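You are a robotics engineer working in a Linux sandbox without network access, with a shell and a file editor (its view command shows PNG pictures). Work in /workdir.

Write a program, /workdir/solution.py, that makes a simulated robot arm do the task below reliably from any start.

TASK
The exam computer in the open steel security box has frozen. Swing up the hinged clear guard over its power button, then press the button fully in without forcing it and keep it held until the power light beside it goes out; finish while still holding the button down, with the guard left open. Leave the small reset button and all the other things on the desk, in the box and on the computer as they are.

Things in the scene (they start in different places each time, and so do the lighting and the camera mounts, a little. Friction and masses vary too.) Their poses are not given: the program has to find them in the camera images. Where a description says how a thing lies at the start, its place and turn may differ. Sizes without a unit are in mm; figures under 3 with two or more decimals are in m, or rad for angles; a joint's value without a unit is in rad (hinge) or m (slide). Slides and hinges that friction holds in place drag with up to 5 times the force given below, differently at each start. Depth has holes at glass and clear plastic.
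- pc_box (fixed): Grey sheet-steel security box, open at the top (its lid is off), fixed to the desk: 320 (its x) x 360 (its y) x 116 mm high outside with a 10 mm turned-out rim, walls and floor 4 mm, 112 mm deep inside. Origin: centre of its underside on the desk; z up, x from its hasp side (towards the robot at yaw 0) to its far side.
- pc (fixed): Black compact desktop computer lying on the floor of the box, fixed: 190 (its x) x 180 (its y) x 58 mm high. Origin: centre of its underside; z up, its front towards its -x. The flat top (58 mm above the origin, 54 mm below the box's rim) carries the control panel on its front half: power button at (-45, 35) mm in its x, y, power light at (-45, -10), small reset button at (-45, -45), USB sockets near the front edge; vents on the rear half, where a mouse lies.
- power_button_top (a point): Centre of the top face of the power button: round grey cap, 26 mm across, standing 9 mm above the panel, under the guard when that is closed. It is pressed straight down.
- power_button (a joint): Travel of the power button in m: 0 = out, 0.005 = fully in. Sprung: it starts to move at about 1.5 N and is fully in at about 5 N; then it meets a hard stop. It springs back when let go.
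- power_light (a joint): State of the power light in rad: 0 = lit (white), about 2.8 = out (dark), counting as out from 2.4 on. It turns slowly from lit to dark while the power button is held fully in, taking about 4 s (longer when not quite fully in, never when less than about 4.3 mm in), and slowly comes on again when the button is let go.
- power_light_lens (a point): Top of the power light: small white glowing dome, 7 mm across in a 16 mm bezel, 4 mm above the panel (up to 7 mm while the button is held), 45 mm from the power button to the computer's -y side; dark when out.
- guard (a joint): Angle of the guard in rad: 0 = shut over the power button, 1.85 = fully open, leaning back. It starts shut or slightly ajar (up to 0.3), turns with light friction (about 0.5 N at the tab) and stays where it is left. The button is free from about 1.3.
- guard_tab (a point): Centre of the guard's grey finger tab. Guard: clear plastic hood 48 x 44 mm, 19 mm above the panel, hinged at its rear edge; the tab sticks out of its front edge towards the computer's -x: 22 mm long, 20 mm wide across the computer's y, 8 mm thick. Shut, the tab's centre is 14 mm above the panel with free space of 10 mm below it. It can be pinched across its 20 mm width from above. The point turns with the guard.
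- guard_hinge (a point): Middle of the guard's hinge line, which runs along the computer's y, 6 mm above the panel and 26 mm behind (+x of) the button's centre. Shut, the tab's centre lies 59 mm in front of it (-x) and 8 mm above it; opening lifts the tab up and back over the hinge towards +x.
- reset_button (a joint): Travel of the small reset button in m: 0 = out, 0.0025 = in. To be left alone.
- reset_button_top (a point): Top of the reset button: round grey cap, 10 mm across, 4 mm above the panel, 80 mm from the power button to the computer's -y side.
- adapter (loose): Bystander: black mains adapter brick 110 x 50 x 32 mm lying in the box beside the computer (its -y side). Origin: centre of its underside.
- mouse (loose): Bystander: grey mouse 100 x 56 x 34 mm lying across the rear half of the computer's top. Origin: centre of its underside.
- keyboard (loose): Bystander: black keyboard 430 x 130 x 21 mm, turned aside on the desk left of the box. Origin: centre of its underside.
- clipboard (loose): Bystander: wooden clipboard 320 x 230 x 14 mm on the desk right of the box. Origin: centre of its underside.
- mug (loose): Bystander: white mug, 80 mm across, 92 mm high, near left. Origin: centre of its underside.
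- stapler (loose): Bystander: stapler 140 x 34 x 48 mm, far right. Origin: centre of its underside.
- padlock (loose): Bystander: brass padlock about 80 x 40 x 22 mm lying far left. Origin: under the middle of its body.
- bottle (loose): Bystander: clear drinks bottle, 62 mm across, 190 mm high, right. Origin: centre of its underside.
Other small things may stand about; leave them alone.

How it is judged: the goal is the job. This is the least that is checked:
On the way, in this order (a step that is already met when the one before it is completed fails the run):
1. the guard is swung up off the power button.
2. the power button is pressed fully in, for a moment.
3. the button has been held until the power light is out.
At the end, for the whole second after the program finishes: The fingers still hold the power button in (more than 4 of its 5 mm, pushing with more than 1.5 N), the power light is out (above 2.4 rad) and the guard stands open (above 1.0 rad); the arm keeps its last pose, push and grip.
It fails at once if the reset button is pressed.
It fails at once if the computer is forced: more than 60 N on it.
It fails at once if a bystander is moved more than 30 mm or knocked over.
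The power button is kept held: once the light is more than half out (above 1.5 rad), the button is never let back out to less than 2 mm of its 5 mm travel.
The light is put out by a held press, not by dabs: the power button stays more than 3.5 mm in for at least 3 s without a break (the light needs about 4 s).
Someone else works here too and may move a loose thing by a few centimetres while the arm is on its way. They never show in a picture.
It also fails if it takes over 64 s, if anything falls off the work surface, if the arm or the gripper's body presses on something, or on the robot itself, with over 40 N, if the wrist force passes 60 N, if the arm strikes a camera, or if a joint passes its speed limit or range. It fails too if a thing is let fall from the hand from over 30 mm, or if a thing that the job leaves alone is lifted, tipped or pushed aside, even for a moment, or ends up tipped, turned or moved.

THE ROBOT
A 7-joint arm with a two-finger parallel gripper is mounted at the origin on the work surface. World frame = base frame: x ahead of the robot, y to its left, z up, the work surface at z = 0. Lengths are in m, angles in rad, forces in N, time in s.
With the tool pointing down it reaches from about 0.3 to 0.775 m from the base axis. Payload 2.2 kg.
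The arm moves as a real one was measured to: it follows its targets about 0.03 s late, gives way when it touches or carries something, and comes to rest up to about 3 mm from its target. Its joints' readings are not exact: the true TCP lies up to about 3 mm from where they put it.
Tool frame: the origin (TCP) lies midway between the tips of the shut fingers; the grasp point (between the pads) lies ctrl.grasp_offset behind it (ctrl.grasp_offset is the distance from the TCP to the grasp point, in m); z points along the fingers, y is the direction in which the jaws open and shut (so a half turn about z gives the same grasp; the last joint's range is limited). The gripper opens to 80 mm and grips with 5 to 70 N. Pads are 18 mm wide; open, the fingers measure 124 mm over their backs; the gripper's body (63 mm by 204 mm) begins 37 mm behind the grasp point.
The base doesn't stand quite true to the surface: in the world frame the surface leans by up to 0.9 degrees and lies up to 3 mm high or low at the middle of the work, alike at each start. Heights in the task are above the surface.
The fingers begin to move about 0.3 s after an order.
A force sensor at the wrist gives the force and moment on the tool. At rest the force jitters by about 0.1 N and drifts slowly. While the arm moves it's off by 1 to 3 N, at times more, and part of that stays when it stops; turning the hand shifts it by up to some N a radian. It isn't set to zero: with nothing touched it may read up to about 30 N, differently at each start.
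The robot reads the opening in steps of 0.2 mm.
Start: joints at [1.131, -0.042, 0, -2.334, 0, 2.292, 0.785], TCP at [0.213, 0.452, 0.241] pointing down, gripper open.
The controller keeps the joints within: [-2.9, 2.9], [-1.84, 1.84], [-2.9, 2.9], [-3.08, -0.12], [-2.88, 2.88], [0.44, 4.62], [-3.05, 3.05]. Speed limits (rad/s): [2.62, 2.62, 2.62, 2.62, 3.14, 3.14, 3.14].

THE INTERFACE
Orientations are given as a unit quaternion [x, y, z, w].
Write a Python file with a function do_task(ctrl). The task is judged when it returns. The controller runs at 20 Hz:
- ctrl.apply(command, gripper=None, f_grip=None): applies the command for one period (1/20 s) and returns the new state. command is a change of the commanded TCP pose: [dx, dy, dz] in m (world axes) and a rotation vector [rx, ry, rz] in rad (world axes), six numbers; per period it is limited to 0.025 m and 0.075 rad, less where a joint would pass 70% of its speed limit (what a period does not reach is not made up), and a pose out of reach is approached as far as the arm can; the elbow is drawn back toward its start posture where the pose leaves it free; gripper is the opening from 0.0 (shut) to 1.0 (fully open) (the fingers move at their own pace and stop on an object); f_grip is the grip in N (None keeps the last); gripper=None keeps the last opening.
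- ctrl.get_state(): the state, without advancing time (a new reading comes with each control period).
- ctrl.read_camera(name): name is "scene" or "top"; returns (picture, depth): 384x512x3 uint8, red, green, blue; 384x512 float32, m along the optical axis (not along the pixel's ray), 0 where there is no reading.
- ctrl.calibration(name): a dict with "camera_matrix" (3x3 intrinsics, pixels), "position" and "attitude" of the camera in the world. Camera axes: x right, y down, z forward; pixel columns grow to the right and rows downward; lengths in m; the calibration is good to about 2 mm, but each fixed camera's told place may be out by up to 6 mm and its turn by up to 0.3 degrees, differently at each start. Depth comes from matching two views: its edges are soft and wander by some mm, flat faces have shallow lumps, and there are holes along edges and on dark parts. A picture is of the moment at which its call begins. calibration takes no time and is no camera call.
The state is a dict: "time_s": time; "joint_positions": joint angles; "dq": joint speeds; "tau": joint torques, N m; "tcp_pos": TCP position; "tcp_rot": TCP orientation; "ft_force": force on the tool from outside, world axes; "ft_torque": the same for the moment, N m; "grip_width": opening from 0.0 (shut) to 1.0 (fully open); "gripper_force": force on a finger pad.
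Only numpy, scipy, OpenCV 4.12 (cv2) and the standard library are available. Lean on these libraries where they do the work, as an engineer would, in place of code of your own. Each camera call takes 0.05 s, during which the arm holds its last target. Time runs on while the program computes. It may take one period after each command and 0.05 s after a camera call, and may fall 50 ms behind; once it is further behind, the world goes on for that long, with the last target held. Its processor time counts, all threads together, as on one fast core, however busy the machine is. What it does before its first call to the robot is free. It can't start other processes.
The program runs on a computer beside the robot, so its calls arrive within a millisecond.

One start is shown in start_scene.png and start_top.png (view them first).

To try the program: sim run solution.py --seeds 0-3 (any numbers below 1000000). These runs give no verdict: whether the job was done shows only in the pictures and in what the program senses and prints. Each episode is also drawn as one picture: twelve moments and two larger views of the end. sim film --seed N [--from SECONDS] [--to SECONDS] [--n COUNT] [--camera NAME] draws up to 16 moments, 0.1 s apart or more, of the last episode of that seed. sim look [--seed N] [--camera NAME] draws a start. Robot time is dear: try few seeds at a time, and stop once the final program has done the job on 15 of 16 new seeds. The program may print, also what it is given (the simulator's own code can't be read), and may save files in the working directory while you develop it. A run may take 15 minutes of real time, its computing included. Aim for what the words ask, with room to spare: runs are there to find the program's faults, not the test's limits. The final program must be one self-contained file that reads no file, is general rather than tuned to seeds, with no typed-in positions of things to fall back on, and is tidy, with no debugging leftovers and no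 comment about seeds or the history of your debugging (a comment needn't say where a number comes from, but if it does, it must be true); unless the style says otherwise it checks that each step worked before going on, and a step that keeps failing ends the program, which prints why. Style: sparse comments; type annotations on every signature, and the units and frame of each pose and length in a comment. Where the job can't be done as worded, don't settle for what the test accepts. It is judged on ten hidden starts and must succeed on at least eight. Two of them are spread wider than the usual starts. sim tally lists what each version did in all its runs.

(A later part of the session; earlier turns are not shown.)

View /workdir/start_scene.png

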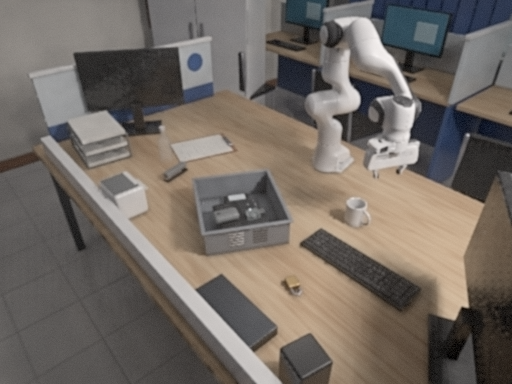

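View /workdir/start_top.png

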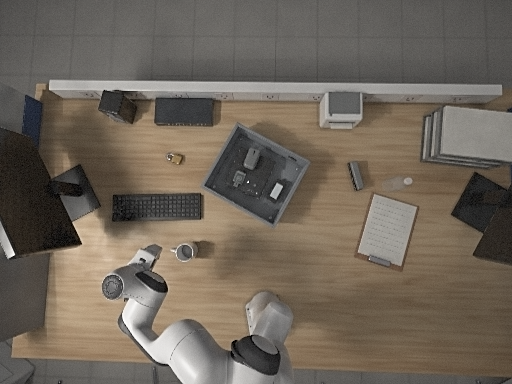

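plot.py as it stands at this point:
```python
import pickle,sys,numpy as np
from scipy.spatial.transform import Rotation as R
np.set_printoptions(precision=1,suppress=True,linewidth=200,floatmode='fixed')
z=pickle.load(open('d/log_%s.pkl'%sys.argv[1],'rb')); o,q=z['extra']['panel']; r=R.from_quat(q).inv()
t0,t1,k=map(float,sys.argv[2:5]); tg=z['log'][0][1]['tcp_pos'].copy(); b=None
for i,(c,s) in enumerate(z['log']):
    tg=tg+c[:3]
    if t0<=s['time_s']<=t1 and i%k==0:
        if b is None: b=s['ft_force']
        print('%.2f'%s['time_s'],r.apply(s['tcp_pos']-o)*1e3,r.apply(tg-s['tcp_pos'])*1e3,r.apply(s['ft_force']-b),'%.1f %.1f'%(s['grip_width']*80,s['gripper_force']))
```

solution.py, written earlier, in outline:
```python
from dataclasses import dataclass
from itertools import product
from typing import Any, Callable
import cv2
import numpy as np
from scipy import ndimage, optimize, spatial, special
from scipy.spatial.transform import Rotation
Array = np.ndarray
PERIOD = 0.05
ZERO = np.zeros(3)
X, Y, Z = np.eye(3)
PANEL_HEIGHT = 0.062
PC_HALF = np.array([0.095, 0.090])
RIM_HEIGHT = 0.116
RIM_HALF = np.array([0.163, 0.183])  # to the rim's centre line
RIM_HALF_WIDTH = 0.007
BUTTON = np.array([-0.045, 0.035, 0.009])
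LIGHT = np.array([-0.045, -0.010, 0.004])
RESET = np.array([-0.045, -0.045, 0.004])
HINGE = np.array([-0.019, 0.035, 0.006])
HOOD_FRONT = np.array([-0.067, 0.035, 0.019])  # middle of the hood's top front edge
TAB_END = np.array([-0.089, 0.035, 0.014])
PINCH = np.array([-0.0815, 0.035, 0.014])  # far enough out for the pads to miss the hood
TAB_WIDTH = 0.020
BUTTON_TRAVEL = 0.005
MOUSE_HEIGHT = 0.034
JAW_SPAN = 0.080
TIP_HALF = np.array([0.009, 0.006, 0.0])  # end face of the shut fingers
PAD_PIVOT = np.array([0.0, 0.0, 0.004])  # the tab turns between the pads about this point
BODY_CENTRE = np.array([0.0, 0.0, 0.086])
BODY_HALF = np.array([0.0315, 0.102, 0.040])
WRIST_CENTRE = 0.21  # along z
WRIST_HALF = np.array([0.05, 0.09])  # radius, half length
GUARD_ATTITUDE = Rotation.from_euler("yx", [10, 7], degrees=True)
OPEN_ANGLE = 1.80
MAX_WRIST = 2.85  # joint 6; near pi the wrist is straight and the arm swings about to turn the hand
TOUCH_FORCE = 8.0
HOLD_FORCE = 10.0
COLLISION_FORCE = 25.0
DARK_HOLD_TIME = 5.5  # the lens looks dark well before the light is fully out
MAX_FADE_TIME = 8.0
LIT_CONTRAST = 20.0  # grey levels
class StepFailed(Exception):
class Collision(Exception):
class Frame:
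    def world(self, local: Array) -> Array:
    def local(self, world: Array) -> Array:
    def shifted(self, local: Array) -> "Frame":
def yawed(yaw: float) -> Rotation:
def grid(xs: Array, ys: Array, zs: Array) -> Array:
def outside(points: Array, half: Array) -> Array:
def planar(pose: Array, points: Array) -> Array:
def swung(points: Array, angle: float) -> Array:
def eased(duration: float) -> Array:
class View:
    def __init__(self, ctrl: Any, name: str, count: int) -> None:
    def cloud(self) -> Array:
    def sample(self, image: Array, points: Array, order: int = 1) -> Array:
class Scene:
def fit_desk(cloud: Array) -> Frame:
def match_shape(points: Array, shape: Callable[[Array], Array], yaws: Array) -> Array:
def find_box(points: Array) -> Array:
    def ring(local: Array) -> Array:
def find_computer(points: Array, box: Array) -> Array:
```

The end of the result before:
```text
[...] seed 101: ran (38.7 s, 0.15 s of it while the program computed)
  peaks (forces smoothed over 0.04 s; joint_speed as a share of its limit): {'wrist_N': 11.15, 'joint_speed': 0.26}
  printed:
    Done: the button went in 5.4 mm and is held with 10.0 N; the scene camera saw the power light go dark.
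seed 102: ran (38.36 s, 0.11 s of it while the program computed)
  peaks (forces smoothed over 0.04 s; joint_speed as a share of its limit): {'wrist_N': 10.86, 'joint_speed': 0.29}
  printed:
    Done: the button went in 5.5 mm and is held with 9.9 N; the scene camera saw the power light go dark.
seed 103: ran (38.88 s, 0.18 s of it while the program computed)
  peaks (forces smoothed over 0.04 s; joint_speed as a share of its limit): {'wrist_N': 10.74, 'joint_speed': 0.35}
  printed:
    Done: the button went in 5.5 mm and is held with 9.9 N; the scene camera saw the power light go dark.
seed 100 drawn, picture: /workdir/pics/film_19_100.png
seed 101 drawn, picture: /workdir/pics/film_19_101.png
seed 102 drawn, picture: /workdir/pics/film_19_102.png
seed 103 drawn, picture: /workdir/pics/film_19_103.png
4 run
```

```bash
cd /workdir; sim run solution.py --seeds 104-109 | grep -v drawn; cat > ends.py <<'E'
import cv2,glob,sys,numpy as np
ims=[]
for s in range(int(sys.argv[1]),int(sys.argv[2])+1):
    im=cv2.imread(sorted(glob.glob('pics/film_*_%d.png'%s))[-1])
    a=cv2.resize(im[50:200,75:250],(420,360),interpolation=cv2.INTER_CUBIC); b=cv2.resize(im[775:1075,750:1100],(420,360),interpolation=cv2.INTER_CUBIC); c=cv2.resize(im[810:990,200:410],(420,360),interpolation=cv2.INTER_CUBIC)
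    r=np.hstack([a,b,c]); cv2.putText(r,str(s),(5,25),0,.9,(0,255,255),2); ims.append(r)
cv2.imwrite(sys.argv[3],np.vstack(ims))
E
python3 ends.py 100 104 v0.png; python3 ends.py 105 109 v1.png
```

View /workdir/v0.png

View /workdir/v1.png

```text
seed 104: ran (43.42 s, 0.17 s of it while the program computed)
  peaks (forces smoothed over 0.04 s; joint_speed as a share of its limit): {'wrist_N': 11.84, 'joint_speed': 0.26}
  printed:
    Done: the button went in 5.6 mm and is held with 9.9 N; neither camera could see the power light, so the hold was timed (8 s).
seed 105: ran (37.59 s, 0.19 s of it while the program computed)
  peaks (forces smoothed over 0.04 s; joint_speed as a share of its limit): {'wrist_N': 10.46, 'joint_speed': 0.32}
  printed:
    Done: the button went in 5.7 mm and is held with 9.9 N; the scene camera saw the power light go dark.
seed 106: ran (39.68 s, 0.12 s of it while the program computed)
  peaks (forces smoothed over 0.04 s; joint_speed as a share of its limit): {'wrist_N': 10.87, 'joint_speed': 0.28}
  printed:
    Done: the button went in 5.5 mm and is held with 10.0 N; the scene camera saw the power light go dark.
seed 107: ran (37.82 s, 0.17 s of it while the program computed)
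  peaks (forces smoothed over 0.04 s; joint_speed as a share of its limit): {'wrist_N': 11.11, 'joint_speed': 0.31}
  printed:
    Done: the button went in 4.4 mm and is held with 10.0 N; the scene camera saw the power light go dark.
seed 108: ran (39.91 s, 0.16 s of it while the program computed)
  peaks (forces smoothed over 0.04 s; joint_speed as a share of its limit): {'wrist_N': 12.02, 'joint_speed': 0.43}
  printed:
    Done: the button went in 5.6 mm and is held with 9.8 N; the scene camera saw the power light go dark.
seed 109: ran (40.35 s, 0.15 s of it while the program computed)
  peaks (forces smoothed over 0.04 s; joint_speed as a share of its limit): {'wrist_N': 11.66, 'joint_speed': 0.29}
  printed:
    Done: the button went in 5.7 mm and is held with 9.9 N; the scene camera saw the power light go dark.
6 run
```

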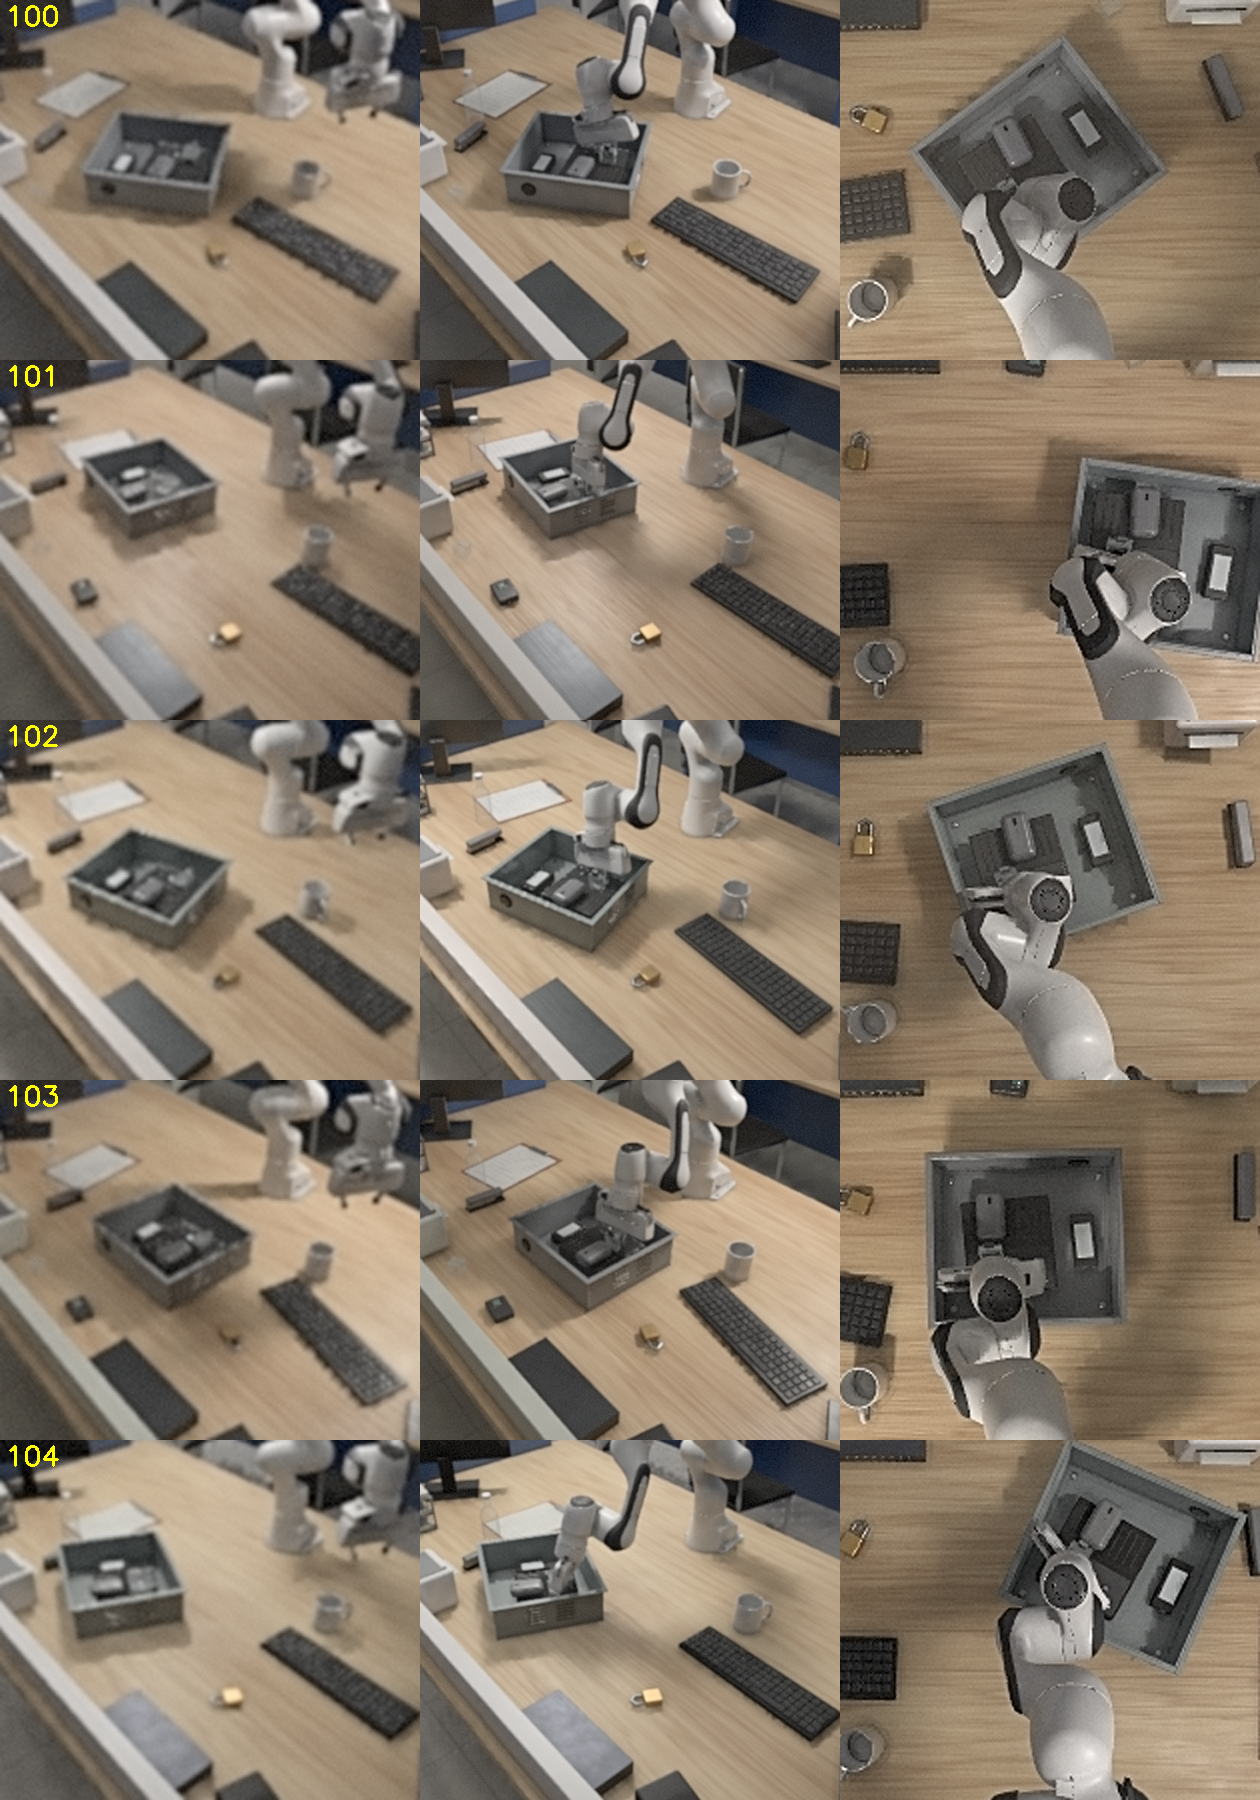

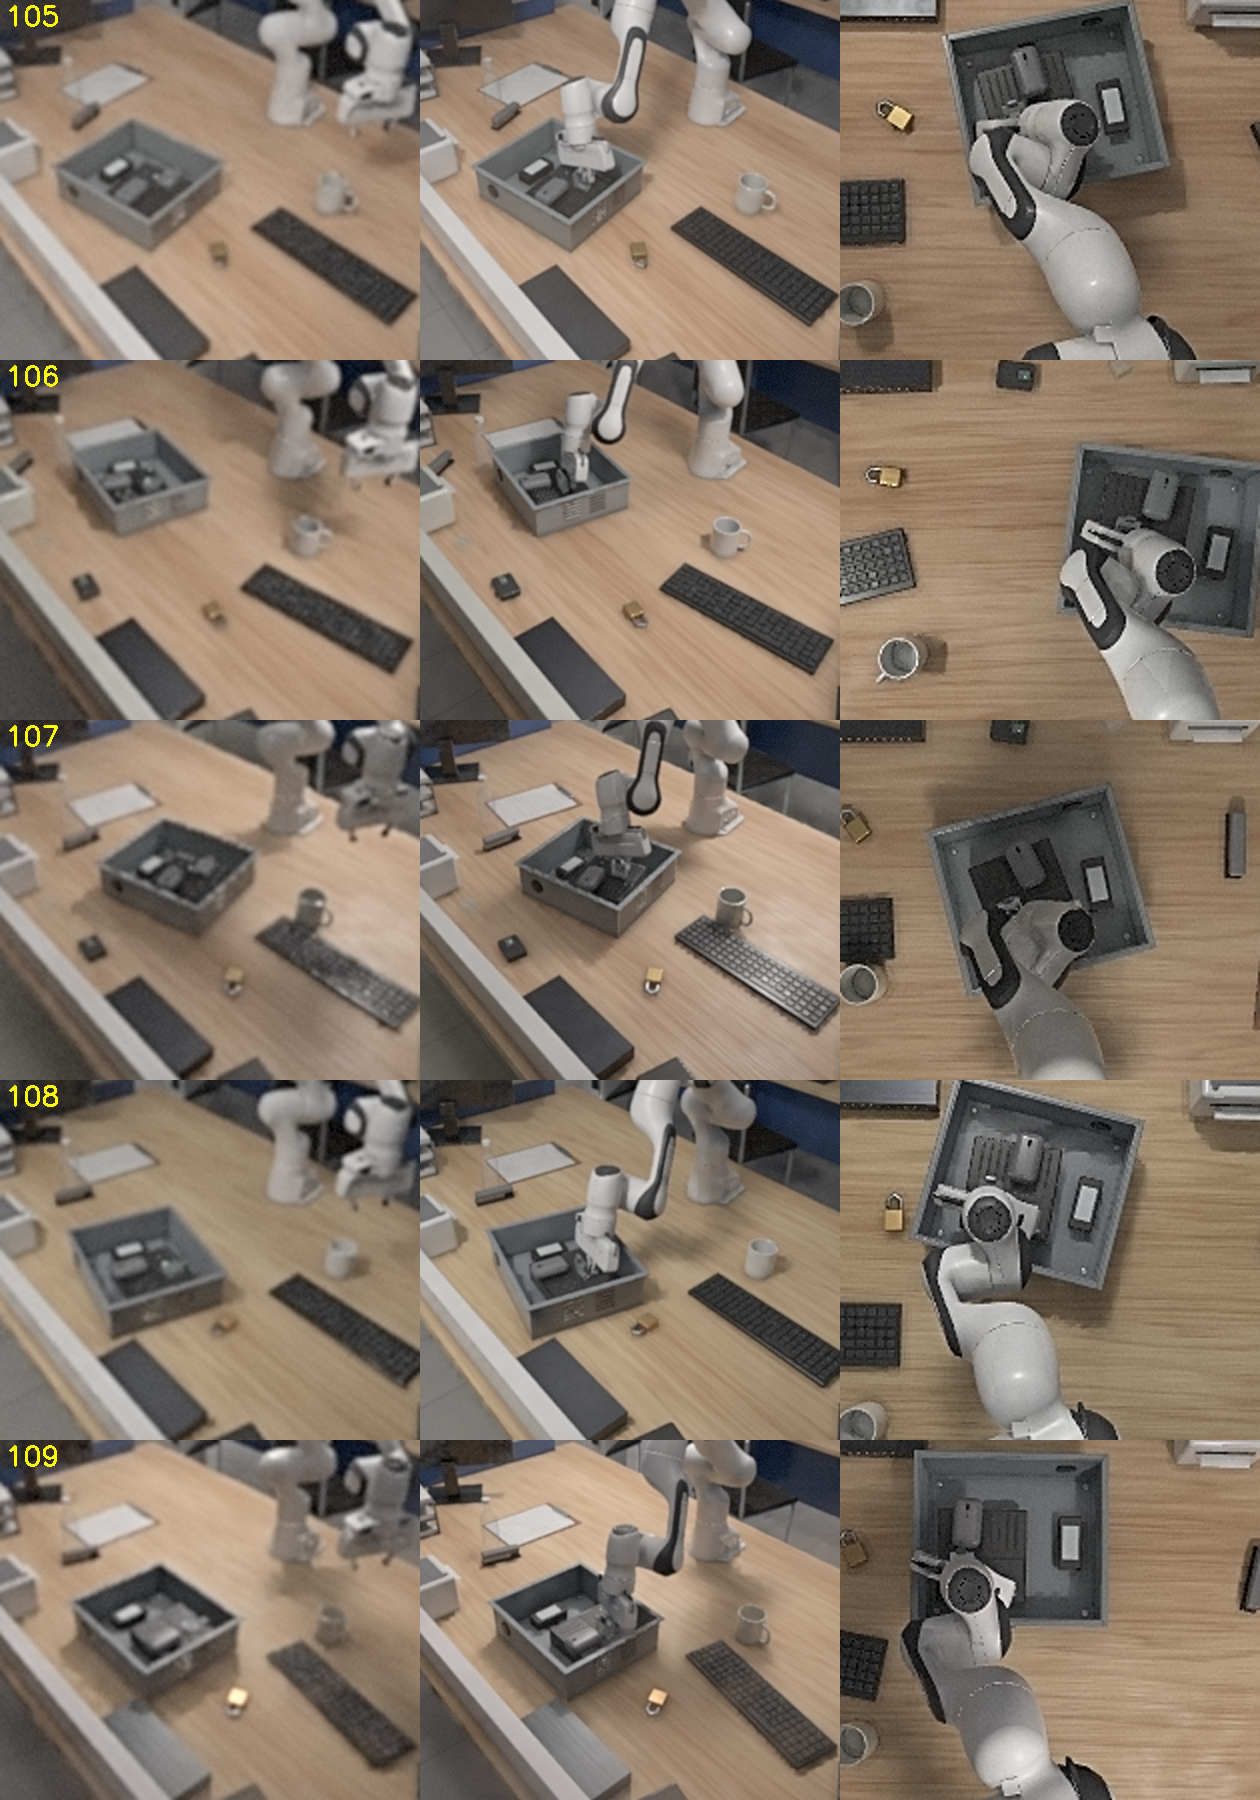

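```bash
cd /workdir; sh mk.sh; sim run dev.py --seeds 103,107,109 | grep -v drawn | tee out.txt; L=$(grep ' log ' out.txt | awk '{print $2}'); cat > mouse.py <<'E'
import pickle,sys
from solution import *
rows=[]
for name in sys.argv[1:]:
    z=pickle.load(open('d/log_%s.pkl'%name,'rb')); o,q=z['extra']['seen']; P=Frame(o,Rotation.from_quat(q)); c=z['cal']['top']
    v=View.__new__(View); v.matrix=c['camera_matrix']; v.camera=Frame(c['position'],Rotation.from_quat(c['attitude']))
    top=[p[2][0].mean(2) for p in z['pics'] if p[1]=='top']; st=np.arange(.13,-.11,-.0005); g=P.world(grid(st,st,np.array([.025])))
    a,b=[v.sample(np.mean(t,0),g,3).reshape(len(st),-1) for t in(top[:10],top[-3:])]
    r=np.hstack([np.dstack([a]*3),np.dstack([b]*3),np.dstack([a,a,b])]); r=np.clip(r*1.5,0,255).astype('uint8').copy(); cv2.line(r,(0,254),(1440,254),(0,255,0)); rows.append(r)
cv2.imwrite('v0.png',np.vstack(rows))
E
python3 mouse.py $L; python3 plot.py $(echo $L | cut -d' ' -f2) 27 33 2
```

View /workdir/v0.png

```text
seed 103: ran (40.32 s, 0.17 s of it while the program computed)
  peaks (forces smoothed over 0.04 s; joint_speed as a share of its limit): {'wrist_N': 10.74, 'joint_speed': 0.35}
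  printed:
    at [0.536 0.111 0.057] yaw 4.3
    t 19.0 pinch corr [ -1.1 -12.6   1.4] gap 20.1 [-0.3 -1.2  0.2]
    att [-12.   6.  -0.] q6 2.53 room 6.9
    t 23.5 swing 1.8 [-1.1  0.9  0.6] gap 20.5 [-3.4  0.5  1.4]
    t 30.9 press [ 0.1 -0.1 -6.4] [-4.4 -0.9  9.4] [ 0.15  0.35  0.12 -2.5   0.12  3.06  0.86]
    Done: the button went in 5.5 mm and is held with 9.9 N; the scene camera saw the power light go dark.
    light [97, 11, 61, 13, 45, 10, 20]
    end force [-1.  -0.1 10. ]
    log 44473
seed 107: ran (39.17 s, 0.12 s of it while the program computed)
  peaks (forces smoothed over 0.04 s; joint_speed as a share of its limit): {'wrist_N': 10.46, 'joint_speed': 0.31}
  printed:
    at [0.523 0.058 0.05 ] yaw 22.0
    t 18.1 pinch corr [1.6 5.6 8.8] gap 20.1 [-1.6  1.2  3.9]
    att [ -9.  21. -10.] q6 2.5 room 6.8
    t 22.6 swing 1.8 [-2.  -0.9  2.9] gap 20.1 [-1.9 -0.3  1.5]
    t 29.8 press [ 0.   0.  -3.6] [-4.4  0.2  9.1] [-0.08  0.3   0.23 -2.47  0.87  2.77 -0.07]
    Done: the button went in 4.7 mm and is held with 10.0 N; the scene camera saw the power light go dark.
    light [128, 0, 86, 1, 76, -1, 22]
    end force [-1.1  0.3 10. ]
    log 42764
seed 109: ran (41.79 s, 0.14 s of it while the program computed)
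  peaks (forces smoothed over 0.04 s; joint_speed as a share of its limit): {'wrist_N': 11.54, 'joint_speed': 0.29}
  printed:
    at [0.642 0.147 0.061] yaw 0.7
    t 20.2 pinch corr [ 5.3  8.  -4. ] gap 20.1 [0.6 1.2 1.5]
    att [ -9.  12. -20.] q6 2.34 room 6.1
    t 24.8 swing 1.8 [-2.7 -0.8  4.7] gap 20.1 [-3.3 -0.2  1.9]
    t 32.4 press [ 0.   0.  -4.3] [-3.9 -1.5  9.5] [ 0.24  0.58  0.06 -2.06  0.09  2.87  1.35]
    Done: the button went in 5.6 mm and is held with 9.8 N; the scene camera saw the power light go dark.
    light [98, 3, 29, 5, 20, 9, 18]
    end force [-1.  -0.4  9.9]
    log 43928
3 run
27.02 [-41.6  37.5  20.4] [ 0.3 -0.8 -0.7] [0.0 0.0 0.0] 0.4 0.0
27.12 [-41.5  37.6  20.5] [ 0.2 -0.9 -0.8] [ 0.2 -0.2  0.3] 0.4 0.0
27.22 [-41.4  37.6  20.6] [ 0.1 -0.9 -0.9] [0.0 0.1 0.2] 0.4 0.0
27.32 [-41.4  37.6  20.6] [ 0.1 -0.9 -0.9] [-0.4 -0.2  0.2] 0.4 0.0
27.42 [-41.4  37.5  20.3] [ 0.1 -0.9 -1.3] [-0.2 -0.1 -0.1] 0.4 0.0
27.52 [-41.6  37.6  19.6] [ 0.2 -0.9 -1.1] [-0.1 -0.2 -0.3] 0.4 0.0
27.62 [-41.8  37.6  18.8] [ 0.4 -0.9 -0.9] [-0.1 -0.3  0.1] 0.4 0.0
27.72 [-41.9  37.6  18.3] [ 0.5 -0.9 -1.0] [-0.2 -0.1 -0.0] 0.4 0.0
27.82 [-41.8  37.5  17.7] [ 0.5 -0.9 -1.0] [-0.2 -0.1 -0.3] 0.4 0.0
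27.92 [-41.8  37.5  17.1] [ 0.5 -0.9 -1.0] [-0.1 -0.2 -0.2] 0.4 0.0
28.02 [-41.7  37.5  16.5] [ 0.5 -0.9 -1.0] [-0.1 -0.3 -0.2] 0.4 0.0
28.12 [-41.7  37.4  15.9] [ 0.5 -0.9 -1.0] [-0.2 -0.0 -0.3] 0.4 0.0
28.22 [-41.7  37.4  15.3] [ 0.5 -0.9 -1.0] [-0.2 -0.3 -0.3] 0.4 0.0
28.32 [-41.7  37.4  14.7] [ 0.5 -0.9 -1.0] [-0.5 -0.2 -0.2] 0.4 0.1
28.42 [-41.6  37.4  14.4] [ 0.4 -0.9 -1.3] [-0.8 -0.4  1.2] 0.4 0.7
28.52 [-41.7  37.4  14.1] [ 0.5 -0.9 -1.6] [-0.6 -0.4  1.0] 0.4 0.8
28.62 [-41.6  37.4  13.6] [ 0.5 -0.9 -1.7] [-0.9 -0.5  1.8] 0.4 0.9
28.72 [-41.6  37.4  13.0] [ 0.5 -0.9 -1.7] [-1.3 -0.5  2.8] 0.4 1.1
28.82 [-41.6  37.4  12.6] [ 0.5 -0.9 -1.9] [-1.2 -0.2  2.6] 0.4 1.3
28.92 [-41.6  37.4  12.1] [ 0.5 -0.9 -2.0] [-1.2 -0.1  3.2] 0.4 1.4
29.02 [-41.6  37.4  11.6] [ 0.5 -0.9 -2.1] [-1.2  0.1  3.0] 0.4 1.6
29.12 [-41.6  37.4  11.1] [ 0.5 -0.9 -2.2] [-1.5 -0.1  3.6] 0.4 1.8
29.22 [-41.6  37.4  10.6] [ 0.5 -0.9 -2.3] [-1.6 -0.4  3.7] 0.4 1.9
29.32 [-41.7  37.4  10.1] [ 0.5 -0.9 -2.4] [-1.7  0.1  4.1] 0.4 2.1
29.42 [-41.6  37.4   9.6] [ 0.5 -0.9 -2.5] [-2.0 -0.3  4.4] 0.4 2.3
29.52 [-41.7  37.4   9.1] [ 0.5 -0.9 -2.7] [-2.3 -0.1  4.9] 0.4 2.4
29.62 [-41.6  37.4   9.0] [ 0.4 -0.9 -3.1] [-3.6  0.1  6.6] 0.4 3.2
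29.72 [-41.6  37.4   8.9] [ 0.4 -0.9 -3.6] [-3.9  0.2  8.3] 0.4 4.1
29.92 [-41.6  37.4   8.9] [ 0.3 -0.9 -3.9] [-4.7  0.2  9.5] 0.4 4.6
30.02 [-41.6  37.4   8.9] [ 0.2 -0.9 -4.0] [-4.8  0.2  9.6] 0.4 4.8
30.12 [-41.6  37.4   8.9] [-0.0 -0.8 -4.1] [-4.5  0.4  9.5] 0.4 4.7
30.22 [-41.6  37.4   8.9] [-0.1 -0.8 -4.1] [-4.3  0.4  9.4] 0.4 4.7
30.32 [-41.6  37.4   8.9] [-0.3 -0.8 -4.2] [-4.1  0.1  9.7] 0.4 4.8
30.52 [-41.6  37.5   8.9] [-0.4 -0.8 -4.3] [-3.9 -0.0  9.7] 0.4 4.8
30.62 [-41.6  37.5   8.9] [-0.5 -0.8 -4.3] [-3.6  0.1  9.7] 0.4 4.8
30.72 [-41.7  37.5   8.9] [-0.6 -0.8 -4.4] [-3.7  0.1  9.8] 0.4 4.8
30.82 [-41.7  37.5   8.9] [-0.7 -0.8 -4.4] [-3.6  0.1  9.7] 0.4 4.8
30.92 [-41.7  37.5   8.9] [-0.9 -0.8 -4.5] [-3.5  0.1  9.7] 0.4 4.8
31.12 [-41.7  37.5   8.9] [-1.0 -0.8 -4.5] [-3.3 -0.1  9.9] 0.4 4.8
31.22 [-41.7  37.5   8.9] [-1.0 -0.8 -4.5] [-3.1 -0.0  9.8] 0.4 4.8
31.32 [-41.7  37.5   8.9] [-1.1 -0.8 -4.6] [-2.9  0.1  9.9] 0.4 4.9
31.42 [-41.7  37.5   8.8] [-1.2 -0.8 -4.6] [-2.8  0.2  9.9] 0.4 4.9
31.52 [-41.7  37.5   8.8] [-1.3 -0.8 -4.6] [-2.8  0.2  9.9] 0.4 4.9
31.62 [-41.7  37.5   8.8] [-1.3 -0.8 -4.7] [-2.7  0.1 10.0] 0.4 4.9
31.72 [-41.8  37.5   8.8] [-1.4 -0.8 -4.7] [-2.6  0.1 10.0] 0.4 4.9
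31.82 [-41.8  37.5   8.8] [-1.4 -0.8 -4.7] [-2.7  0.1 10.0] 0.4 4.9
31.92 [-41.8  37.5   8.8] [-1.5 -0.8 -4.7] [-2.3  0.1 10.0] 0.4 4.9
32.02 [-41.8  37.5   8.8] [-1.6 -0.8 -4.8] [-2.3  0.2 10.1] 0.4 4.9
32.12 [-41.8  37.5   8.8] [-1.6 -0.8 -4.8] [-2.2  0.2 10.0] 0.4 4.9
32.22 [-41.8  37.5   8.8] [-1.6 -0.8 -4.8] [-2.1  0.1 10.0] 0.4 5.0
32.32 [-41.8  37.5   8.8] [-1.7 -0.8 -4.8] [-2.0  0.3 10.1] 0.4 5.0
32.42 [-41.8  37.5   8.8] [-1.7 -0.8 -4.8] [-2.2  0.0 10.1] 0.4 5.0
32.52 [-41.8  37.5   8.8] [-1.8 -0.8 -4.8] [-2.0  0.1 10.2] 0.4 5.0
32.62 [-41.8  37.5   8.8] [-1.8 -0.8 -4.8] [-2.0  0.2 10.2] 0.4 5.0
32.72 [-41.8  37.5   8.8] [-1.8 -0.8 -4.8] [-2.0  0.3 10.2] 0.4 4.9
32.82 [-41.8  37.5   8.8] [-1.9 -0.8 -4.9] [-1.8  0.3 10.1] 0.4 4.9
32.92 [-41.8  37.5   8.8] [-1.9 -0.8 -4.9] [-1.8  0.2 10.1] 0.4 5.0
```

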